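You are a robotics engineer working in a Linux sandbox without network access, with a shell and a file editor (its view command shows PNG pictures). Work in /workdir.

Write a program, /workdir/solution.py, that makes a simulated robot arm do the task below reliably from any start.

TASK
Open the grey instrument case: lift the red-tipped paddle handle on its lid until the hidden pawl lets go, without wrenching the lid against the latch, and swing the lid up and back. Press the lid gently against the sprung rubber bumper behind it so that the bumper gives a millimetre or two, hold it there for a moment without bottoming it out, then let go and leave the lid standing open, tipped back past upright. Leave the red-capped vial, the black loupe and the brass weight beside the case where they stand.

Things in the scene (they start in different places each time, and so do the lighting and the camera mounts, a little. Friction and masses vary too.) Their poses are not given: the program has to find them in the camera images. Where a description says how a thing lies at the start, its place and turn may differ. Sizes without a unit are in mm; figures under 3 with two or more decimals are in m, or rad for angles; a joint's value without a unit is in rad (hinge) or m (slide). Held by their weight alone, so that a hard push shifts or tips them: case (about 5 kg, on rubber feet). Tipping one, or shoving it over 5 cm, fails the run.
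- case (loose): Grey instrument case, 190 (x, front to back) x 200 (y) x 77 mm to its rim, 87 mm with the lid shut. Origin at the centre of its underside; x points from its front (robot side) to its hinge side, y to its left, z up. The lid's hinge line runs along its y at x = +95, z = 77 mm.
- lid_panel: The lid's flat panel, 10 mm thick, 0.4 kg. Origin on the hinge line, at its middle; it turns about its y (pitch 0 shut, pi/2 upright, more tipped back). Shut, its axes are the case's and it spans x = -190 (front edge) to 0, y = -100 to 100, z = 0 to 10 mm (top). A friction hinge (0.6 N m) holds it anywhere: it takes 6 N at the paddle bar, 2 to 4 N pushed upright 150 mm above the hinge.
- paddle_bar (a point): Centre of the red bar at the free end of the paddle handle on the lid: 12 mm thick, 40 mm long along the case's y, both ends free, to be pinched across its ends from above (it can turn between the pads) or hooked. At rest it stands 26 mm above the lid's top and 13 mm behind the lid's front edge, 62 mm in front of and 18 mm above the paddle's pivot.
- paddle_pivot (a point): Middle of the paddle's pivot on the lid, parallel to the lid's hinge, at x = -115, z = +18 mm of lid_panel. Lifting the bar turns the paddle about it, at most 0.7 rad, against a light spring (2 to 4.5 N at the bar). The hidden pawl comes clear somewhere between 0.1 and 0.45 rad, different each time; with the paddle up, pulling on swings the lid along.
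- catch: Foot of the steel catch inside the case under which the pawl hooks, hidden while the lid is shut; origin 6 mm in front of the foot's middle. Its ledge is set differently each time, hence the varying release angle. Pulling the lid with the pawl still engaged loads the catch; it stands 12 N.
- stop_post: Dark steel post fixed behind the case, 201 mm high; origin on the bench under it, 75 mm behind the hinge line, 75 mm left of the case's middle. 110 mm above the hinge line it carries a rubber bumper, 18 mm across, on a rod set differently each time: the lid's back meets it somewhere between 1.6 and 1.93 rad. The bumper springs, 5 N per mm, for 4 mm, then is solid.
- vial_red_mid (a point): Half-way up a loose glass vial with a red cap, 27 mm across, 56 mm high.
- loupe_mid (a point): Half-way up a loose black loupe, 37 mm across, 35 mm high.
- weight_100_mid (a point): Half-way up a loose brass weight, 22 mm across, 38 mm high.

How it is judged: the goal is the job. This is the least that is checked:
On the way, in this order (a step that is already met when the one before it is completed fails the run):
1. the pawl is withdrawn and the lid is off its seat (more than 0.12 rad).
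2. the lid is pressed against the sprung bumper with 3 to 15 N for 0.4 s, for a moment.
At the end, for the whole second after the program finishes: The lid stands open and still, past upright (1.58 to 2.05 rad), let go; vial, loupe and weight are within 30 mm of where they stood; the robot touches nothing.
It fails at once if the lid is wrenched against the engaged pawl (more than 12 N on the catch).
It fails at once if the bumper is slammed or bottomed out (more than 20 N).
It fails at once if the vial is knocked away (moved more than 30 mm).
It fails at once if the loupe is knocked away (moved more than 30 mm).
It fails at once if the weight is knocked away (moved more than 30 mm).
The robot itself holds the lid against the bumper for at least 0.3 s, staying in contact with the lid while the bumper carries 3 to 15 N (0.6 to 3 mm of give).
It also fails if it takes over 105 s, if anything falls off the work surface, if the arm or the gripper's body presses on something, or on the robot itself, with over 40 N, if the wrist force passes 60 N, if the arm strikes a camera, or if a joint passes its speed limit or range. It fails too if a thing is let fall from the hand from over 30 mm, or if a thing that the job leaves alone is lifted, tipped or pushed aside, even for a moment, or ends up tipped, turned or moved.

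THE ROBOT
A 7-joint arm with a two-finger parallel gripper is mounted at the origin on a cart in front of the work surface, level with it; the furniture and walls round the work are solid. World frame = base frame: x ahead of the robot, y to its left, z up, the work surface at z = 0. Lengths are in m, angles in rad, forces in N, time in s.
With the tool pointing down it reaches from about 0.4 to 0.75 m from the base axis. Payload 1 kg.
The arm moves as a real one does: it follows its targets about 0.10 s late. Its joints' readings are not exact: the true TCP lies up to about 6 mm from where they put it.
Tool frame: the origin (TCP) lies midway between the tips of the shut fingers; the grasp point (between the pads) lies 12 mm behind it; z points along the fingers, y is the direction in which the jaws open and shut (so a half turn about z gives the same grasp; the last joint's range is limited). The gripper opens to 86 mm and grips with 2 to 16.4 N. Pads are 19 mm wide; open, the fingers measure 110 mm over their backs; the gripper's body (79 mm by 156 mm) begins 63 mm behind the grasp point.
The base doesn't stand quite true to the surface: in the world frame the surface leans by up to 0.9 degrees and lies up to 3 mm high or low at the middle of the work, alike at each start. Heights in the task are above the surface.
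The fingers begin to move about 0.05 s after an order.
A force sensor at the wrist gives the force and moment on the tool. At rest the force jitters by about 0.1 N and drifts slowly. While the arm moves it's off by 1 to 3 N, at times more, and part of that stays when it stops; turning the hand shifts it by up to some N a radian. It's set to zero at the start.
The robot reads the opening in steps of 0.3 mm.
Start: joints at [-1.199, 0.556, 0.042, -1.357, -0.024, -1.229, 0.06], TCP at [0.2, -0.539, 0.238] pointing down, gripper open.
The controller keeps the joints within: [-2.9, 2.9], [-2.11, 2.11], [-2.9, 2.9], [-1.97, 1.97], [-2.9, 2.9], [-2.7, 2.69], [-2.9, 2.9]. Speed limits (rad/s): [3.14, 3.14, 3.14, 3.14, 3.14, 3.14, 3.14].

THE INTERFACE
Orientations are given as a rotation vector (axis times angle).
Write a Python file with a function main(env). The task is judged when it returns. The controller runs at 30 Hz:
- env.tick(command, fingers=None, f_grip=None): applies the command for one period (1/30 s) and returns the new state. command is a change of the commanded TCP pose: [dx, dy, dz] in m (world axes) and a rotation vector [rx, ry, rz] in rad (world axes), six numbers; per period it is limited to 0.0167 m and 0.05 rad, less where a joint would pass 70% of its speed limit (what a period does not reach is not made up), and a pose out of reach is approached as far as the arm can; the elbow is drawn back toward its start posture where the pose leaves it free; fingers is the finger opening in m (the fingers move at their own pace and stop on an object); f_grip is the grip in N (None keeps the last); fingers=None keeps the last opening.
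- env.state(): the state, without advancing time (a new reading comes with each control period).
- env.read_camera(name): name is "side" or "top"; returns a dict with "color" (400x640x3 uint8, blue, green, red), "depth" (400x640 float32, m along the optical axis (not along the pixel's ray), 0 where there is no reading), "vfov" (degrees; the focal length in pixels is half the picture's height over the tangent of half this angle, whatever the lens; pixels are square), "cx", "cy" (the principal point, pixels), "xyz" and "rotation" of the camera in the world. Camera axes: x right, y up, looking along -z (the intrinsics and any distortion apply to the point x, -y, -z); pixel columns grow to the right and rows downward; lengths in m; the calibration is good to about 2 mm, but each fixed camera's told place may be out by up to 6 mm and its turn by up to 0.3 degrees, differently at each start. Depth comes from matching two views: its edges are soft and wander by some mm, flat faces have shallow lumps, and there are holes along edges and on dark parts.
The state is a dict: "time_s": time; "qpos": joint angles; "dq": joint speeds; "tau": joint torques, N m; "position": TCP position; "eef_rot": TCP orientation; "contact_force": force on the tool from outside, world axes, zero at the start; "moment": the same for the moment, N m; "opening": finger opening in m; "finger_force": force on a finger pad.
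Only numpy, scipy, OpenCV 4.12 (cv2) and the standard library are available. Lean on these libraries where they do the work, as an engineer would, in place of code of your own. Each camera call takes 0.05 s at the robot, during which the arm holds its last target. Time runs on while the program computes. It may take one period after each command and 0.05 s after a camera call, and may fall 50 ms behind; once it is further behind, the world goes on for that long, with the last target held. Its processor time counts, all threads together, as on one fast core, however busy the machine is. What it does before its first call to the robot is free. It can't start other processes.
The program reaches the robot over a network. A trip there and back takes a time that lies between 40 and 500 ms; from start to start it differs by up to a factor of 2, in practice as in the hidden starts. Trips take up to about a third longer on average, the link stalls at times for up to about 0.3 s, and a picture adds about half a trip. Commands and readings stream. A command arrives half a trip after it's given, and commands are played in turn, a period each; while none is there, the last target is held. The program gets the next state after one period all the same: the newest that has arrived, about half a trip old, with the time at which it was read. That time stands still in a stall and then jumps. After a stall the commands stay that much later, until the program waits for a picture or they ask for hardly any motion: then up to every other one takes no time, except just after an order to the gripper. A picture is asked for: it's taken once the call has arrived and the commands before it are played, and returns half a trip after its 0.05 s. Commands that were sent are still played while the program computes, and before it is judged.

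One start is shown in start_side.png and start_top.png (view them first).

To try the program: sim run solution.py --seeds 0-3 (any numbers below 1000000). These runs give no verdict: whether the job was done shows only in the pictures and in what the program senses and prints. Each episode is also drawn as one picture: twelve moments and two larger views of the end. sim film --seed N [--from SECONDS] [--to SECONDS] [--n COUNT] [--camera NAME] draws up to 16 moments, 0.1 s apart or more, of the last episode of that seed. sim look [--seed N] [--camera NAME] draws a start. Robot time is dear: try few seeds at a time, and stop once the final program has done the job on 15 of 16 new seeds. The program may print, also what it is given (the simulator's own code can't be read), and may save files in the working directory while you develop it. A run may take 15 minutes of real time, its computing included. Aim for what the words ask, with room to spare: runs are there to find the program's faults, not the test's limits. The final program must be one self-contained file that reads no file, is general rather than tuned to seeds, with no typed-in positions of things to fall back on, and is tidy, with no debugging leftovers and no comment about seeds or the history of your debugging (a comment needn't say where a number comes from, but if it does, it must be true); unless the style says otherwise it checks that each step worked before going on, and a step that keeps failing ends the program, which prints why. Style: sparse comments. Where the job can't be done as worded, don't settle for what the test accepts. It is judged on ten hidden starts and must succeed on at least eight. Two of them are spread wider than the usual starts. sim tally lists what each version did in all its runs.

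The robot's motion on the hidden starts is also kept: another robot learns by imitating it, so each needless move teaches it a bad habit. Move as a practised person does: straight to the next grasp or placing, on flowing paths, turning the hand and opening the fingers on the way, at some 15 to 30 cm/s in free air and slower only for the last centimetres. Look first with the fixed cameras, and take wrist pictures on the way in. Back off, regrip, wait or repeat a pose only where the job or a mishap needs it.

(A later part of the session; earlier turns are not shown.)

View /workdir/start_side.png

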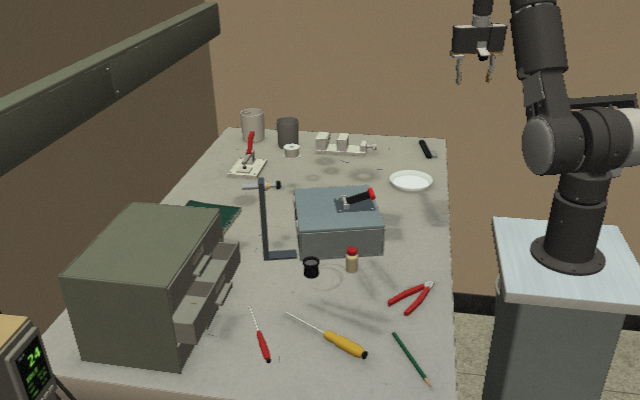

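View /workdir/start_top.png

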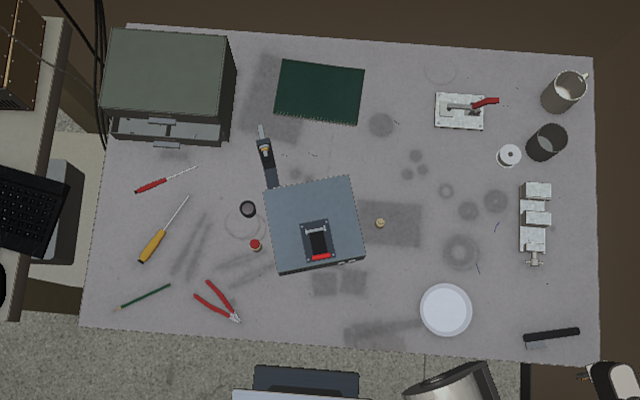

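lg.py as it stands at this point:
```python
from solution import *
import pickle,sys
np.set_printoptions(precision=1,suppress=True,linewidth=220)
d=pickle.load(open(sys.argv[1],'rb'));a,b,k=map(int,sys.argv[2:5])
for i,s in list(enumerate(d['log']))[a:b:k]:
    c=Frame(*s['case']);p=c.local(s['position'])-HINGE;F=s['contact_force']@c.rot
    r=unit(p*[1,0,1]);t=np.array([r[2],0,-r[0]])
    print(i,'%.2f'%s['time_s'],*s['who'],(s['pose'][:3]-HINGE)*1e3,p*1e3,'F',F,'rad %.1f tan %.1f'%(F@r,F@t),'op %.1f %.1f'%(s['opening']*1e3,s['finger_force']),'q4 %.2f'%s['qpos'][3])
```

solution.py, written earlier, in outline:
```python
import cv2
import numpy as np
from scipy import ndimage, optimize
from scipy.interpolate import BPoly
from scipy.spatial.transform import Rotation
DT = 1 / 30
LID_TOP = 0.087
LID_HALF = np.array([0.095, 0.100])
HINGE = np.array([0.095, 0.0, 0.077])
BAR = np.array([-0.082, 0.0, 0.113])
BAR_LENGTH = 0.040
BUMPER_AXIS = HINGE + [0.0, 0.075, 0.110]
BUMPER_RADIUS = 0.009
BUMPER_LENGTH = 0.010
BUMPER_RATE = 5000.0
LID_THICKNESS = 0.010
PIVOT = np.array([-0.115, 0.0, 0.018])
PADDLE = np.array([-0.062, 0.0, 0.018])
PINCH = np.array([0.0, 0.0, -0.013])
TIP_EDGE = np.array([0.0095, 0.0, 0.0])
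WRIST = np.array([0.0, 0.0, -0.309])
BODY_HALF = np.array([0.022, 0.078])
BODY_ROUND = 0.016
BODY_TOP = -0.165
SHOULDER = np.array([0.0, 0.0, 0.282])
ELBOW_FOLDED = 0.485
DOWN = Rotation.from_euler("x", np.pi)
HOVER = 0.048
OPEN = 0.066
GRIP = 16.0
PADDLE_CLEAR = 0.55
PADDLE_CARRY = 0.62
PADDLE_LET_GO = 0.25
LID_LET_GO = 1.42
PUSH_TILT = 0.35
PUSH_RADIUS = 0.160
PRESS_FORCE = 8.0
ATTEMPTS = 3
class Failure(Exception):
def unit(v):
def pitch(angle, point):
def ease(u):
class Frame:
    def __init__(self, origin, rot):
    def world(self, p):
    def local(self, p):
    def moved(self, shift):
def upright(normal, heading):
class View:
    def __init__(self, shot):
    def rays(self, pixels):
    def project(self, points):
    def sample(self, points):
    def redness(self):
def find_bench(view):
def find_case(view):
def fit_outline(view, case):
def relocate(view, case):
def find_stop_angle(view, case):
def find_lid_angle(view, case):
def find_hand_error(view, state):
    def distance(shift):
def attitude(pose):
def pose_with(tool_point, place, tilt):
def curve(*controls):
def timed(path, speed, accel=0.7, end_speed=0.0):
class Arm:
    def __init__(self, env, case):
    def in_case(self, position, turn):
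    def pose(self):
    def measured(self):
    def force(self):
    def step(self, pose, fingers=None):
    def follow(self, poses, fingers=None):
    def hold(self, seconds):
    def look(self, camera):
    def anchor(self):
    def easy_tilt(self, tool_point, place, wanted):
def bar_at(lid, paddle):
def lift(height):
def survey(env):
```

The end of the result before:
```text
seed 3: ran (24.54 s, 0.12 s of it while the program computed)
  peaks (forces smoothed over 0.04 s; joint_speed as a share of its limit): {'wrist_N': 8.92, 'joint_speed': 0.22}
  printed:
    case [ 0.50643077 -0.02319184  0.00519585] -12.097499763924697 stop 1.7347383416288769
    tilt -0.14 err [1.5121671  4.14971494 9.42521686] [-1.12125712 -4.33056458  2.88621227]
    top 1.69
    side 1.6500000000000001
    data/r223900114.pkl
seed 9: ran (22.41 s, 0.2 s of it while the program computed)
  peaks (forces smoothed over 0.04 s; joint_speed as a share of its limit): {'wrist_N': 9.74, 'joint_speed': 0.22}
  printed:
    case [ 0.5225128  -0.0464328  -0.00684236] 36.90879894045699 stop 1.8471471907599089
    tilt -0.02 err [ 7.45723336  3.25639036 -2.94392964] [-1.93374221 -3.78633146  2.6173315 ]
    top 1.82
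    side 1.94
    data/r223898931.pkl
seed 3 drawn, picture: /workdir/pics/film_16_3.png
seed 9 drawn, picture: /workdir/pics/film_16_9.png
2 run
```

```bash
cd /workdir; cat > t7.py <<'E'
from solution import *
import pickle,sys
rows=[]
for f in sys.argv[1:]:
    d=pickle.load(open(f,'rb'));r=[]
    c=relocate(View(d['shots'][1][1]),find_case(View(d['shots'][0][1])))
    for n,sh,s,k in d['shots'][3:10]:
        v=View(sh);C=Frame(*d['log'][-1]['case']);tcp=c.world(C.local(s['position']));R=Rotation.from_rotvec(s['eef_rot']).as_matrix()
        try: e=find_hand_error(v,s)
        except Failure: e=np.zeros(3)
        print(k,(C.local(s['position'])-HINGE)*1e3,e@c.rot*1e3,find_lid_angle(v,c),s['opening'])
        u,w=v.project(tcp).astype(int);K=7;im=cv2.resize(sh['color'][w-35:w+25,u-30:u+30],None,fx=K,fy=K,interpolation=2)
        o=s['opening']/2
        for y in(o,-o):
            P=tcp+np.array([[-.0095,y,-.024],[-.0095,y,0],[.0095,y,0],[.0095,y,-.024]])@R.T
            cv2.polylines(im,[((v.project(P)-[u-30,w-35]+.5)*K).astype('i4')],True,(0,255,0))
        r.append(im)
    r.append(r[0]*0);rows+=[np.hstack(r[:4]),np.hstack(r[4:])]
cv2.imwrite('pics/b.png',np.vstack(rows))
E
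python3 t7.py data/r223900114.pkl data/r223898931.pkl; python3 lg.py data/r223900114.pkl 280 700 3; python3 lg.py data/r223898931.pkl 280 700 3
```

View /workdir/pics/b.png

```text
120 [-178.21317871    1.45344671   23.01821087] [-1.60077921  4.38479833  8.74767236] 0.07 0.03978
155 [-154.30671693    1.05756137   62.05135268] [-0.70571149  4.58558521  7.51599686] 0.11 0.03978
202 [-7.08331228e+01 -1.25883091e-01  1.42225086e+02] [-3.00157459  3.58901497 10.10794231] 0.71 0.03944
249 [ 51.05964186  -1.29660683 152.55196178] [-2.71471684  3.86904155  9.58133432] 1.25 0.03842
273 [ 34.72145891  -0.78623573 164.46039557] [-3.37224826  5.72175423  7.91294429] 1.26 0.03876
330 [-65.71317268   2.06411256 146.36760514] [-2.94028202  4.14395389 10.21500309] 1.25 0.06596
526 [ 28.5477192    0.94113767 152.22095325] [-3.61831341  5.5698327   7.70341903] 1.72 0.06596
114 [-176.14952037   -1.54237273   23.05552738] [ 7.00865613  0.3950318  -6.35384525] 0.04 0.03978
149 [-154.9915123    -1.63929577   58.4827666 ] [ 6.30181685 -1.41684062 -5.63441452] 0.08 0.03978
195 [-75.98092731  -2.92465359 136.8820629 ] [ 5.9885141   2.91535069 -3.96764187] 0.67 0.03944
241 [ 45.2368568   -4.70053174 152.48313009] [ 6.59412401  3.07527525 -4.25206597] 1.35 0.03876
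265 [ 31.00396883  -4.38940306 162.73718486] [ 4.92629161  3.47507982 -2.93702633] 1.35 0.03876
322 [-65.85876843  -1.7779625  146.78279856] [ 8.57310992  2.03049494 -6.06618714] 1.34 0.06596
500 [ 41.21281683  -1.38322407 149.4533175 ] [ 6.93522147  2.18361023 -5.37133434] 1.95 0.06596
280 12.40 [ 28.4  -0.  164.7] [ 34.7  -0.7 164.4] F [ 0.1 -5.9  5.7] rad 5.6 tan -1.0 op 39.1 5.8 q4 -1.49
283 12.49 [ 28.2  -0.  168.7] [ 32.    5.2 160.8] F [ 0.6  0.2 -0.6] rad -0.5 tan 0.8 op 50.0 0.0 q4 -1.49
286 12.59 [ 26.6  -0.  178.6] [ 30.7   7.4 161.1] F [-0.5  0.6 -0.3] rad -0.4 tan -0.5 op 63.2 0.0 q4 -1.49
289 12.69 [ 20.8  -0.  194.1] [ 29.5   4.3 161.6] F [-0.6 -0.1 -0.6] rad -0.7 tan -0.5 op 65.6 0.0 q4 -1.49
292 12.79 [  9.   -0.  209.5] [ 27.7   3.7 164.6] F [ 0.4  0.3 -0.2] rad -0.1 tan 0.4 op 66.0 0.0 q4 -1.49
295 12.88 [ -7.6  -0.  220. ] [ 24.9   2.  171.2] F [ 0.7  0.  -1.6] rad -1.5 tan 1.0 op 66.0 0.0 q4 -1.49
298 12.99 [-26.7  -0.  224. ] [ 21.9   1.5 189.5] F [1.1 0.5 0. ] rad 0.1 tan 1.0 op 66.0 0.0 q4 -1.48
301 13.09 [-46.1  -0.  221.1] [ 14.6   1.9 209. ] F [0.3 0.2 0.5] rad 0.5 tan 0.3 op 66.0 0.0 q4 -1.48
304 13.19 [-63.2  -0.  211.5] [  0.2   2.2 223.1] F [ 0.6  0.3 -0.2] rad -0.2 tan 0.6 op 66.0 0.0 q4 -1.51
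307 13.29 [-75.8  -0.  196.5] [-19.7   2.1 228.1] F [-0.9 -1.6  0.3] rad 0.4 tan -0.9 op 66.0 0.0 q4 -1.56
310 13.40 [-81.9  -0.  178. ] [-40.3   2.3 227. ] F [-0.8 -0.6  1.2] rad 1.3 tan -0.6 op 66.0 0.0 q4 -1.63
313 13.49 [-80.5  -0.  160. ] [-56.2   2.4 219.6] F [0.8 0.9 0. ] rad -0.1 tan 0.8 op 66.0 0.0 q4 -1.69
316 13.60 [-73.8  -0.  149.1] [-70.5   2.4 204.5] F [-0.7 -0.7 -1.7] rad -1.4 tan -1.2 op 66.0 0.0 q4 -1.76
319 13.69 [-68.4  -0.  146.1] [-77.5   2.6 189.2] F [-1.5 -0.4 -0.7] rad -0.1 tan -1.7 op 66.0 0.0 q4 -1.81
322 13.79 [-66.9  -0.  145.9] [-76.8   2.5 174.2] F [-0.4 -1.   1.2] rad 1.2 tan 0.1 op 66.0 0.0 q4 -1.84
325 13.89 [-66.9  -0.  145.9] [-72.4   3.3 160.5] F [-0.7 -0.8 -1. ] rad -0.6 tan -1.0 op 66.0 0.0 q4 -1.85
328 13.99 [-66.9  -0.  145.9] [-69.5   1.8 151.1] F [-1.1 -0.3 -0.7] rad -0.1 tan -1.3 op 66.0 0.0 q4 -1.85
331 14.47 [-66.5   0.  146. ] [-65.7   1.4 146.3] F [-0.1 -0.  -0.1] rad -0.1 tan -0.1 op 66.0 0.0 q4 -1.84
334 14.57 [-63.4   0.  147.1] [-65.7   1.5 146.1] F [-0.1  0.1 -0.3] rad -0.2 tan -0.2 op 66.0 0.0 q4 -1.84
337 14.67 [-58.1   0.  149. ] [-65.7   1.2 146. ] F [-0.1  0.  -0.3] rad -0.2 tan -0.2 op 66.0 0.0 q4 -1.84
340 14.77 [-52.3   0.  150.7] [-65.    0.9 146.2] F [-0.7  0.  -0.4] rad -0.1 tan -0.8 op 66.0 0.0 q4 -1.84
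343 14.86 [-46.5   0.  152.2] [-61.9   1.  147.5] F [-0.4 -0.4 -0.1] rad 0.1 tan -0.4 op 66.0 0.0 q4 -1.83
346 14.97 [-40.7   0.  153.5] [-56.7  -1.1 149.4] F [-0.5  0.3 -0.2] rad -0.0 tan -0.5 op 66.0 0.0 q4 -1.82
349 15.07 [-34.8   0.  154.6] [-51.5  -2.5 151. ] F [-0.4 -0.9 -0.3] rad -0.1 tan -0.5 op 66.0 0.0 q4 -1.80
352 15.17 [-28.8   0.  155.5] [-47.5  -1.8 151.6] F [-3.7 -0.   2.7] rad 3.7 tan -2.8 op 66.0 1.6 q4 -1.78
355 15.27 [-22.9   0.  156.1] [-43.3  -1.8 152.1] F [-5.5 -1.3  2.1] rad 3.5 tan -4.8 op 66.0 2.2 q4 -1.76
358 15.37 [-16.9   0.  156.5] [-36.8  -1.8 153.3] F [-4.6 -0.9  1.9] rad 2.9 tan -4.0 op 66.0 2.2 q4 -1.75
361 15.47 [-10.9   0.  156.7] [-30.   -1.8 154.4] F [-4.4 -2.2  0.9] rad 1.7 tan -4.2 op 66.0 2.1 q4 -1.73
364 15.57 [ -4.9   0.  156.7] [-23.7  -1.7 155.1] F [-4.1 -3.2  0.5] rad 1.1 tan -4.0 op 66.0 2.0 q4 -1.71
367 15.67 [  0.8   0.  156.4] [-17.5  -1.6 155.5] F [-3.4 -2.9  0.4] rad 0.8 tan -3.4 op 66.0 1.9 q4 -1.69
370 15.77 [  4.    0.  156.2] [-11.5  -1.7 155.7] F [-3.8 -3.5 -0.4] rad -0.1 tan -3.8 op 66.0 1.9 q4 -1.67
373 15.87 [  4.5   0.  156.2] [ -5.4  -1.7 155.7] F [-3.7 -3.7 -0.3] rad -0.2 tan -3.7 op 66.0 1.8 q4 -1.66
376 15.97 [  5.1   0.  156.1] [  0.5  -1.7 155.4] F [-3.1 -4.1 -0.3] rad -0.4 tan -3.1 op 66.0 1.8 q4 -1.64
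379 16.07 [  5.7   0.  156.1] [  4.7  -0.7 155.2] F [-3.8 -3.4 -1.1] rad -1.2 tan -3.8 op 66.0 1.6 q4 -1.63
382 16.17 [  6.3   0.  156. ] [  5.3   0.2 155.4] F [-3.6 -3.3 -0.8] rad -0.9 tan -3.5 op 66.0 1.7 q4 -1.63
385 16.27 [  6.9   0.  156. ] [  5.6   0.4 155.5] F [-3.6 -3.2 -0.9] rad -1.0 tan -3.6 op 66.0 1.7 q4 -1.62
388 16.37 [  7.5   0.  155.9] [  6.4   0.9 155.7] F [-3.7 -3.2 -1.1] rad -1.3 tan -3.7 op 66.0 1.7 q4 -1.62
391 16.47 [  8.1   0.  155.8] [  7.1   1.2 155.7] F [-3.7 -3.  -1.4] rad -1.5 tan -3.6 op 66.0 1.7 q4 -1.62
394 16.57 [  8.7   0.  155.8] [  7.8   1.5 155.8] F [-3.5 -2.9 -1.3] rad -1.5 tan -3.4 op 66.0 1.6 q4 -1.62
397 16.67 [  9.3   0.  155.7] [  8.5   1.5 155.8] F [-3.7 -2.7 -1.4] rad -1.6 tan -3.6 op 66.0 1.6 q4 -1.62
400 16.77 [  9.9   0.  155.6] [  9.1   1.5 155.7] F [-3.7 -2.4 -1.7] rad -1.9 tan -3.6 op 66.0 1.6 q4 -1.61
403 16.87 [ 10.5   0.  155.6] [  9.7   1.4 155.7] F [-3.8 -2.1 -2.1] rad -2.3 tan -3.6 op 66.0 1.6 q4 -1.61
406 16.97 [ 11.1   0.  155.5] [ 10.3   1.4 155.6] F [-3.8 -2.  -1.8] rad -2.1 tan -3.6 op 66.0 1.6 q4 -1.61
409 17.07 [ 11.6   0.  155.4] [ 10.9   1.4 155.5] F [-3.8 -1.8 -1.9] rad -2.2 tan -3.7 op 66.0 1.6 q4 -1.61
412 17.17 [ 12.2   0.  155.3] [ 11.6   1.4 155.5] F [-3.6 -1.8 -2.2] rad -2.5 tan -3.4 op 66.0 1.6 q4 -1.61
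415 17.27 [ 12.8   0.  155.3] [ 12.2   1.4 155.4] F [-3.5 -2.  -2.5] rad -2.7 tan -3.3 op 66.0 1.6 q4 -1.61
418 17.37 [ 13.4   0.  155.2] [ 12.8   1.3 155.3] F [-3.7 -1.9 -2.3] rad -2.6 tan -3.5 op 66.0 1.6 q4 -1.60
421 17.47 [ 14.    0.  155.1] [ 13.4   1.3 155.2] F [-3.7 -1.6 -2.4] rad -2.7 tan -3.5 op 66.0 1.6 q4 -1.60
424 17.57 [ 14.6   0.  155. ] [ 14.    1.3 155.2] F [-3.8 -1.4 -2.5] rad -2.8 tan -3.6 op 66.0 1.6 q4 -1.60
427 17.68 [ 15.2   0.  154.9] [ 14.6   1.3 155.1] F [-3.6 -1.7 -2.3] rad -2.7 tan -3.3 op 66.0 1.6 q4 -1.60
430 17.77 [ 15.8   0.  154.8] [ 15.2   1.3 155. ] F [-3.5 -1.2 -2.4] rad -2.8 tan -3.3 op 66.0 1.6 q4 -1.60
433 17.87 [ 16.4   0.  154.7] [ 15.8   1.3 155. ] F [-4.  -1.  -2.5] rad -2.9 tan -3.7 op 66.0 1.6 q4 -1.60
436 17.98 [ 17.    0.  154.6] [ 16.5   1.3 155. ] F [-3.6 -1.  -2.4] rad -2.8 tan -3.3 op 66.0 1.6 q4 -1.59
439 18.07 [ 17.6   0.  154.5] [ 16.9   1.3 154.9] F [-4.1 -1.3 -2.1] rad -2.5 tan -3.9 op 66.0 1.8 q4 -1.59
442 18.16 [ 18.2   0.  154.4] [ 17.3   1.2 154.8] F [-4.4 -1.2 -1.7] rad -2.2 tan -4.2 op 66.0 2.1 q4 -1.59
445 18.27 [ 18.8   0.  154.3] [ 17.7   1.2 154.6] F [-5.2 -0.7 -1.4] rad -1.9 tan -5.0 op 66.0 2.4 q4 -1.59
448 18.36 [ 19.4   0.  154.2] [ 18.1   1.2 154.5] F [-5.8 -0.5 -0.8] rad -1.5 tan -5.6 op 66.0 2.8 q4 -1.59
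451 18.47 [ 19.9   0.  154.1] [ 18.5   1.2 154.4] F [-6.5 -0.6 -0.4] rad -1.1 tan -6.4 op 66.0 3.1 q4 -1.59
454 18.57 [ 20.5   0.  154. ] [ 18.8   1.2 154.3] F [-6.8 -0.5  0.3] rad -0.5 tan -6.8 op 66.0 3.4 q4 -1.58
457 18.68 [ 21.1   0.  153.9] [ 19.2   1.2 154.2] F [-7.5 -0.4  0.5] rad -0.4 tan -7.6 op 66.0 3.7 q4 -1.58
460 18.77 [ 21.7   0.  153.8] [ 19.9   1.2 154.1] F [-7.3 -0.6  0.3] rad -0.6 tan -7.3 op 66.0 3.6 q4 -1.58
463 18.87 [ 22.3   0.  153.7] [ 20.4   1.2 154. ] F [-7.5 -0.5  0.5] rad -0.5 tan -7.5 op 66.0 3.7 q4 -1.58
466 18.97 [ 22.9   0.  153.5] [ 21.    1.2 153.9] F [-7.4 -0.3  0.5] rad -0.5 tan -7.4 op 66.0 3.7 q4 -1.58
469 19.07 [ 23.5   0.  153.4] [ 21.6   1.1 153.8] F [-7.3 -0.5  0.3] rad -0.7 tan -7.3 op 66.0 3.7 q4 -1.58
472 19.17 [ 24.1   0.  153.3] [ 22.1   1.1 153.6] F [-7.3 -0.6  0.3] rad -0.7 tan -7.3 op 66.0 3.6 q4 -1.57
475 19.27 [ 24.7   0.  153.2] [ 22.8   1.1 153.5] F [-7.5 -0.6  0.5] rad -0.6 tan -7.5 op 66.0 3.6 q4 -1.57
478 19.37 [ 25.2   0.  153.1] [ 23.3   1.1 153.4] F [-7.5 -0.7  0.5] rad -0.7 tan -7.5 op 66.0 3.6 q4 -1.57
481 19.48 [ 25.8   0.  152.9] [ 23.9   1.1 153.3] F [-7.3 -0.7  0.5] rad -0.7 tan -7.3 op 66.0 3.7 q4 -1.57
484 19.57 [ 26.4   0.  152.8] [ 24.5   1.  153.1] F [-7.4 -0.6  0.5] rad -0.7 tan -7.4 op 66.0 3.7 q4 -1.57
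487 19.67 [ 27.    0.  152.7] [ 25.1   1.  153. ] F [-7.5 -0.7  0.5] rad -0.7 tan -7.5 op 66.0 3.7 q4 -1.57
490 19.77 [ 27.6   0.  152.5] [ 25.7   1.  152.9] F [-7.3 -1.   0.7] rad -0.5 tan -7.3 op 66.0 3.7 q4 -1.56
493 19.88 [ 28.2   0.  152.4] [ 26.3   1.  152.7] F [-7.4 -0.6  0.6] rad -0.7 tan -7.4 op 66.0 3.7 q4 -1.56
496 19.97 [ 28.6   0.  152.3] [ 26.8   1.  152.6] F [-7.8 -0.8  0.8] rad -0.6 tan -7.8 op 66.0 3.7 q4 -1.56
499 20.07 [ 28.6   0.  152.3] [ 27.4   1.  152.5] F [-7.5 -0.6  0.5] rad -0.8 tan -7.5 op 66.0 3.7 q4 -1.56
502 20.17 [ 28.6   0.  152.3] [ 28.    1.  152.4] F [-7.6 -0.8  0.5] rad -0.8 tan -7.5 op 66.0 3.7 q4 -1.56
505 20.26 [ 28.6   0.  152.3] [ 28.5   0.9 152.2] F [-7.4 -0.9  0.6] rad -0.8 tan -7.4 op 66.0 3.6 q4 -1.56
508 20.37 [ 28.6   0.  152.3] [ 28.5   0.9 152.2] F [-7.6 -0.9  0.7] rad -0.7 tan -7.6 op 66.0 3.7 q4 -1.56
511 20.47 [ 28.6   0.  152.3] [ 28.6   0.9 152.2] F [-7.6 -0.8  0.6] rad -0.8 tan -7.5 op 66.0 3.7 q4 -1.56
514 20.56 [ 28.6   0.  152.3] [ 28.5   0.9 152.2] F [-7.7 -0.7  0.6] rad -0.8 tan -7.7 op 66.0 3.7 q4 -1.56
517 20.67 [ 28.6   0.  152.3] [ 28.6   0.9 152.2] F [-7.6 -0.9  0.6] rad -0.8 tan -7.6 op 66.0 3.7 q4 -1.56
520 20.77 [ 28.6   0.  152.3] [ 28.5   0.9 152.2] F [-7.8 -0.8  0.5] rad -0.9 tan -7.8 op 66.0 3.7 q4 -1.56
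523 20.87 [ 28.6   0.  152.3] [ 28.6   0.9 152.2] F [-7.5 -0.8  0.7] rad -0.7 tan -7.5 op 66.0 3.7 q4 -1.56
526 21.35 [ 28.4   0.  152.3] [ 28.6   0.9 152.2] F [-7.7 -0.8  0.6] rad -0.8 tan -7.7 op 66.0 3.7 q4 -1.56
529 21.46 [ 26.2   0.  152.4] [ 28.6   0.9 152.2] F [-7.6 -0.8  0.8] rad -0.7 tan -7.6 op 66.0 3.7 q4 -1.56
532 21.56 [ 18.3   0.  153.9] [ 28.6   0.9 152.2] F [-7.6 -0.7  0.7] rad -0.8 tan -7.6 op 66.0 3.7 q4 -1.56
535 21.65 [  6.1   0.  159.3] [ 28.6   0.9 152.2] F [-7.6 -0.9  0.5] rad -0.9 tan -7.6 op 66.0 3.7 q4 -1.56
538 21.75 [ -5.3   0.  168.7] [ 28.6   0.9 152.2] F [-7.5 -0.6  1.6] rad 0.2 tan -7.6 op 66.0 3.7 q4 -1.56
541 21.85 [-14.2   0.  179.9] [ 24.9   1.1 152.7] F [-3.  -1.5  1.9] rad 1.4 tan -3.2 op 66.0 2.6 q4 -1.57
544 21.95 [-19.5   0.  188.5] [ 14.4   2.9 158.4] F [-0.5 -0.2 -0.3] rad -0.3 tan -0.4 op 66.0 0.0 q4 -1.60
547 22.05 [-21.2   0.  191.9] [  2.3   3.9 169.8] F [ 0.3  1.  -1.2] rad -1.2 tan 0.3 op 66.0 0.0 q4 -1.62
550 22.16 [-21.4   0.  192.3] [ -9.    2.3 181.8] F [-0.2 -0.4 -0.9] rad -0.9 tan -0.2 op 66.0 0.0 q4 -1.63
553 22.26 [-21.4   0.  192.3] [-15.3   2.6 189.9] F [-1.   0.5  0.6] rad 0.7 tan -0.9 op 66.0 0.0 q4 -1.64
280 11.54 [ 23.4  -0.  188.6] [ 32.1   2.4 163.9] F [ 0.2  0.3 -0. ] rad 0.0 tan 0.2 op 66.0 0.0 q4 -1.48
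283 11.65 [ 13.5  -0.  204.8] [ 28.6   3.5 168. ] F [-1.6  0.3 -1.7] rad -2.0 tan -1.3 op 66.0 0.0 q4 -1.48
286 11.75 [ -1.7  -0.  217.2] [ 27.1   3.2 181.1] F [ 1.1  0.6 -1.1] rad -0.9 tan 1.2 op 66.0 0.0 q4 -1.46
289 11.84 [-20.2  -0.  223.4] [ 20.9   1.3 197.7] F [0.4 0.7 0.6] rad 0.6 tan 0.3 op 66.0 0.0 q4 -1.45
292 11.95 [-39.8  -0.  222.8] [  7.6  -2.9 216.6] F [ 1.3 -0.2  0.9] rad 0.9 tan 1.3 op 66.0 0.0 q4 -1.46
295 12.05 [-57.9  -0.  215.4] [ -9.2  -3.5 227.2] F [-0.6 -0.2  1. ] rad 1.0 tan -0.6 op 66.0 0.0 q4 -1.48
298 12.14 [-72.2  -0.  202. ] [-28.1  -3.  228.9] F [-0.2  1.8 -0.2] rad -0.2 tan -0.2 op 66.0 0.0 q4 -1.52
301 12.25 [-80.7  -0.  184.4] [-48.5  -3.5 224.4] F [-0.8 -0.8 -0.2] rad -0.0 tan -0.8 op 66.0 0.0 q4 -1.57
304 12.35 [-81.7  -0.  165.5] [-64.4  -3.8 213.4] F [0.1 0.5 0.7] rad 0.7 tan 0.3 op 66.0 0.0 q4 -1.62
307 12.45 [-76.2  -0.  151.7] [-75.2  -3.9 197.5] F [-0.1  1.3 -0.4] rad -0.3 tan -0.3 op 66.0 0.0 q4 -1.67
310 12.55 [-69.7  -0.  146.5] [-78.9  -4.3 182.9] F [-1.   0.2  0.9] rad 1.2 tan -0.6 op 66.0 0.0 q4 -1.71
313 12.65 [-67.1  -0.  145.9] [-77.1  -4.4 166.1] F [ 0.3  1.1 -1. ] rad -1.0 tan -0.2 op 66.0 0.0 q4 -1.73
316 12.74 [-66.9   0.  145.9] [-73.4  -7.3 157.3] F [-0.2 -0.9 -0.7] rad -0.5 tan -0.5 op 66.0 0.0 q4 -1.73
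319 12.85 [-66.9   0.  145.9] [-69.2  -4.2 150.4] F [-0.1  0.8 -0.7] rad -0.5 tan -0.4 op 66.0 0.0 q4 -1.73
322 13.22 [-66.7   0.  145.9] [-65.8  -1.7 146.7] F [-0.3  0.1 -0.1] rad 0.0 tan -0.3 op 66.0 0.0 q4 -1.73
325 13.32 [-64.8   0.  146.7] [-65.7  -1.7 146.4] F [-0.2  0.1  0. ] rad 0.1 tan -0.2 op 66.0 0.0 q4 -1.73
328 13.42 [-60.    0.  148.3] [-65.3  -1.3 146.3] F [-0.3  0.3  0. ] rad 0.1 tan -0.2 op 66.0 0.0 q4 -1.73
331 13.53 [-54.3   0.  150.2] [-64.6  -0.5 145.8] F [-0.5  0.6 -0.2] rad -0.0 tan -0.5 op 66.0 0.0 q4 -1.73
334 13.62 [-48.5   0.  151.7] [-59.8  -0.3 147.3] F [ 0.4  0.6 -0.1] rad -0.2 tan 0.3 op 66.0 0.0 q4 -1.72
337 13.72 [-42.7   0.  153.1] [-54.2  -1.  149.6] F [-0.   0.2 -0. ] rad -0.0 tan -0.0 op 66.0 0.0 q4 -1.71
340 13.82 [-36.8   0.  154.3] [-52.4  -1.1 150.2] F [-6.1  1.4  1.2] rad 3.1 tan -5.3 op 66.0 2.3 q4 -1.70
343 13.93 [-30.8   0.  155.2] [-46.   -1.1 151.8] F [-5.   0.6  0.9] rad 2.3 tan -4.6 op 66.0 2.2 q4 -1.68
346 14.02 [-24.9   0.  155.9] [-40.1  -1.3 153.1] F [-5.2  1.6  1.5] rad 2.8 tan -4.6 op 66.0 2.1 q4 -1.67
349 14.12 [-18.9   0.  156.4] [-32.5  -1.3 154.4] F [-4.1  0.8  0.6] rad 1.4 tan -3.9 op 66.0 2.1 q4 -1.66
352 14.22 [-12.9   0.  156.7] [-26.6  -1.4 155.2] F [-4.5  0.5 -0.3] rad 0.5 tan -4.5 op 66.0 2.0 q4 -1.64
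355 14.32 [ -6.9   0.  156.7] [-19.9  -1.4 155.8] F [-3.8 -0.1 -0.8] rad -0.3 tan -3.9 op 66.0 2.0 q4 -1.63
358 14.43 [ -0.9   0.  156.5] [-13.8  -1.5 156.2] F [-3.8 -0.8 -1.4] rad -1.1 tan -3.9 op 66.0 1.9 q4 -1.62
361 14.52 [  5.1   0.  156.1] [ -8.3  -1.5 156.3] F [-3.4 -0.7 -2.6] rad -2.4 tan -3.6 op 66.0 1.9 q4 -1.61
364 14.62 [ 11.    0.  155.5] [ -1.8  -1.5 156.2] F [-3.7 -1.1 -2.5] rad -2.5 tan -3.8 op 66.0 1.8 q4 -1.59
367 14.72 [ 16.9   0.  154.6] [  3.7  -1.5 156. ] F [-3.9 -1.4 -2.5] rad -2.6 tan -3.9 op 66.0 1.8 q4 -1.58
370 14.82 [ 21.1   0.  153.9] [ 10.2  -1.5 155.4] F [-4.1 -1.3 -2.6] rad -2.8 tan -4.0 op 66.0 1.7 q4 -1.57
373 14.93 [ 22.3   0.  153.7] [ 16.3  -1.5 154.8] F [-3.7 -1.4 -2.6] rad -3.0 tan -3.4 op 66.0 1.7 q4 -1.55
376 15.03 [ 22.7   0.  153.6] [ 21.8  -1.3 154.3] F [-2.7 -1.3 -2.3] rad -2.6 tan -2.4 op 66.0 1.6 q4 -1.54
379 15.12 [ 23.3   0.  153.5] [ 24.2  -1.1 154. ] F [-3.4 -1.3 -2.2] rad -2.7 tan -3.0 op 66.0 1.5 q4 -1.54
382 15.22 [ 23.9   0.  153.3] [ 24.3  -1.2 154. ] F [-3.8 -1.  -2.1] rad -2.7 tan -3.5 op 66.0 1.6 q4 -1.54
385 15.32 [ 24.4   0.  153.2] [ 24.7  -1.2 154. ] F [-3.8 -1.  -2.4] rad -2.9 tan -3.4 op 66.0 1.5 q4 -1.54
388 15.42 [ 25.    0.  153.1] [ 25.3  -1.2 153.8] F [-3.8 -1.  -2.3] rad -2.9 tan -3.4 op 66.0 1.5 q4 -1.54
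391 15.52 [ 25.6   0.  153. ] [ 25.9  -1.2 153.7] F [-3.8 -0.8 -2.2] rad -2.8 tan -3.4 op 66.0 1.5 q4 -1.54
394 15.62 [ 26.2   0.  152.8] [ 26.6  -1.2 153.5] F [-3.6 -1.1 -1.9] rad -2.5 tan -3.2 op 66.0 1.5 q4 -1.53
397 15.72 [ 26.8   0.  152.7] [ 27.1  -1.2 153.4] F [-3.7 -1.1 -2. ] rad -2.6 tan -3.3 op 66.0 1.5 q4 -1.53
400 15.82 [ 27.4   0.  152.6] [ 27.7  -1.2 153.3] F [-3.6 -1.1 -1.8] rad -2.4 tan -3.3 op 66.0 1.5 q4 -1.53
403 15.93 [ 28.    0.  152.4] [ 28.3  -1.2 153.1] F [-3.5 -1.1 -1.9] rad -2.5 tan -3.1 op 66.0 1.5 q4 -1.53
406 16.02 [ 28.5   0.  152.3] [ 28.9  -1.2 153. ] F [-3.6 -1.  -1.9] rad -2.5 tan -3.2 op 66.0 1.5 q4 -1.53
409 16.12 [ 29.1   0.  152.2] [ 29.5  -1.2 152.9] F [-3.5 -1.  -2. ] rad -2.7 tan -3.1 op 66.0 1.5 q4 -1.53
412 16.23 [ 29.7   0.  152. ] [ 30.   -1.2 152.7] F [-3.7 -1.1 -2. ] rad -2.6 tan -3.2 op 66.0 1.5 q4 -1.53
415 16.32 [ 30.3   0.  151.9] [ 30.6  -1.2 152.6] F [-3.8 -1.2 -1.8] rad -2.5 tan -3.4 op 66.0 1.5 q4 -1.53
418 16.43 [ 30.9   0.  151.7] [ 31.2  -1.2 152.4] F [-3.9 -0.9 -1.6] rad -2.4 tan -3.4 op 66.0 1.5 q4 -1.53
421 16.52 [ 31.5   0.  151.6] [ 31.8  -1.2 152.3] F [-3.7 -1.1 -1.9] rad -2.6 tan -3.3 op 66.0 1.5 q4 -1.52
424 16.62 [ 32.    0.  151.4] [ 32.3  -1.2 152.1] F [-3.8 -1.3 -1.9] rad -2.6 tan -3.3 op 66.0 1.5 q4 -1.52
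427 16.73 [ 32.6   0.  151.3] [ 32.9  -1.2 152. ] F [-3.9 -1.3 -2. ] rad -2.7 tan -3.4 op 66.0 1.5 q4 -1.52
430 16.82 [ 33.2   0.  151.1] [ 33.5  -1.2 151.8] F [-3.7 -1.3 -1.9] rad -2.7 tan -3.2 op 66.0 1.5 q4 -1.52
433 16.93 [ 33.8   0.  150.9] [ 34.1  -1.2 151.7] F [-3.8 -1.3 -2.1] rad -2.9 tan -3.3 op 66.0 1.5 q4 -1.52
436 17.02 [ 34.3   0.  150.8] [ 34.6  -1.2 151.5] F [-3.8 -1.3 -2. ] rad -2.8 tan -3.3 op 66.0 1.5 q4 -1.52
439 17.12 [ 34.9   0.  150.6] [ 35.3  -1.2 151.4] F [-3.6 -1.5 -1.9] rad -2.7 tan -3.1 op 66.0 1.4 q4 -1.52
442 17.23 [ 35.5   0.  150.5] [ 35.9  -1.2 151.2] F [-3.9 -1.3 -1.9] rad -2.8 tan -3.4 op 66.0 1.4 q4 -1.52
445 17.32 [ 36.1   0.  150.3] [ 36.5  -1.2 151. ] F [-3.8 -1.5 -2.2] rad -3.0 tan -3.2 op 66.0 1.4 q4 -1.52
448 17.42 [ 36.7   0.  150.1] [ 37.   -1.2 150.9] F [-3.9 -1.7 -1.9] rad -2.8 tan -3.3 op 66.0 1.4 q4 -1.51
451 17.52 [ 37.2   0.  149.9] [ 37.6  -1.2 150.7] F [-4.  -1.4 -1.8] rad -2.7 tan -3.5 op 66.0 1.6 q4 -1.51
454 17.62 [ 37.8   0.  149.8] [ 37.9  -1.3 150.6] F [-4.4 -1.  -1.2] rad -2.2 tan -4.0 op 66.0 1.8 q4 -1.51
457 17.72 [ 38.4   0.  149.6] [ 38.3  -1.3 150.4] F [-4.9 -0.8 -0.8] rad -2.0 tan -4.6 op 66.0 2.1 q4 -1.51
460 17.82 [ 38.9   0.  149.4] [ 38.7  -1.3 150.3] F [-5.5 -0.4 -0.2] rad -1.5 tan -5.2 op 66.0 2.5 q4 -1.51
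463 17.93 [ 39.5   0.  149.2] [ 39.1  -1.4 150.1] F [-6.2 -0.2  0.3] rad -1.2 tan -6.1 op 66.0 2.9 q4 -1.51
466 18.02 [ 40.1   0.  149. ] [ 39.4  -1.4 150. ] F [-6.5  0.1  0.9] rad -0.7 tan -6.5 op 66.0 3.2 q4 -1.51
469 18.12 [ 40.7   0.  148.9] [ 39.7  -1.4 149.9] F [-7.3  0.3  1.5] rad -0.4 tan -7.4 op 66.0 3.5 q4 -1.51
472 18.22 [ 40.7   0.  148.9] [ 40.1  -1.4 149.8] F [-7.1  0.6  1.5] rad -0.4 tan -7.3 op 66.0 3.5 q4 -1.51
475 18.32 [ 40.7   0.  148.9] [ 40.8  -1.4 149.6] F [-7.2  0.5  1.5] rad -0.5 tan -7.3 op 66.0 3.5 q4 -1.51
478 18.43 [ 40.7   0.  148.9] [ 41.   -1.4 149.5] F [-7.1  0.2  1.3] rad -0.6 tan -7.2 op 66.0 3.5 q4 -1.51
481 18.52 [ 40.7   0.  148.9] [ 41.   -1.4 149.5] F [-7.2  0.3  1.3] rad -0.6 tan -7.3 op 66.0 3.5 q4 -1.51
484 18.62 [ 40.7   0.  148.9] [ 41.1  -1.4 149.5] F [-7.1  0.1  1.3] rad -0.7 tan -7.2 op 66.0 3.5 q4 -1.51
487 18.73 [ 40.7   0.  148.9] [ 41.   -1.4 149.5] F [-7.2  0.2  1.5] rad -0.5 tan -7.3 op 66.0 3.5 q4 -1.51
490 18.82 [ 40.7   0.  148.9] [ 41.1  -1.4 149.5] F [-7.1  0.1  1.2] rad -0.7 tan -7.1 op 66.0 3.5 q4 -1.51
493 18.92 [ 40.7   0.  148.9] [ 41.1  -1.4 149.5] F [-7.1  0.1  1.2] rad -0.8 tan -7.1 op 66.0 3.5 q4 -1.51
496 19.02 [ 40.7   0.  148.9] [ 41.1  -1.4 149.5] F [-7.1  0.1  1.3] rad -0.6 tan -7.2 op 66.0 3.5 q4 -1.51
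499 19.12 [ 40.7   0.  148.9] [ 41.2  -1.4 149.5] F [-7.2 -0.   1.2] rad -0.8 tan -7.2 op 66.0 3.5 q4 -1.51
502 19.49 [ 39.5   0.  148.9] [ 41.2  -1.4 149.5] F [-7.1 -0.2  1.1] rad -0.8 tan -7.1 op 66.0 3.5 q4 -1.51
505 19.59 [ 33.7   0.  149.7] [ 41.2  -1.4 149.5] F [-7.1 -0.2  1.1] rad -0.8 tan -7.2 op 66.0 3.5 q4 -1.51
508 19.69 [ 22.4   0.  153.6] [ 41.3  -1.4 149.4] F [-7.2 -0.   1.1] rad -0.8 tan -7.2 op 66.0 3.5 q4 -1.51
511 19.79 [ 10.3   0.  161.8] [ 41.2  -1.5 149.2] F [-4.8  0.1  1.8] rad 0.5 tan -5.1 op 66.0 3.0 q4 -1.51
514 19.89 [  0.5   0.  172.8] [ 36.7   0.4 151.6] F [ 0.3  0.4 -0.1] rad -0.0 tan 0.3 op 66.0 0.0 q4 -1.52
517 19.99 [ -6.    0.  182.8] [ 25.3   3.7 158.8] F [-0.2  1.8 -0.3] rad -0.3 tan -0.1 op 66.0 0.0 q4 -1.55
520 20.09 [ -8.8   0.  187.9] [ 11.5   1.3 170.2] F [-0.4  0.4 -1.3] rad -1.3 tan -0.3 op 66.0 0.0 q4 -1.56
523 20.19 [ -9.3   0.  188.9] [  1.5  -0.7 181.7] F [ 0.3 -0.2  0.2] rad 0.2 tan 0.3 op 66.0 0.0 q4 -1.56
526 20.28 [ -9.3   0.  188.9] [ -4.   -1.  187.9] F [0.1 0.3 0.2] rad 0.2 tan 0.1 op 66.0 0.0 q4 -1.56
529 20.38 [ -9.3   0.  188.9] [ -6.3  -0.8 189.2] F [0.  0.6 0.2] rad 0.2 tan 0.0 op 66.0 0.0 q4 -1.56
```

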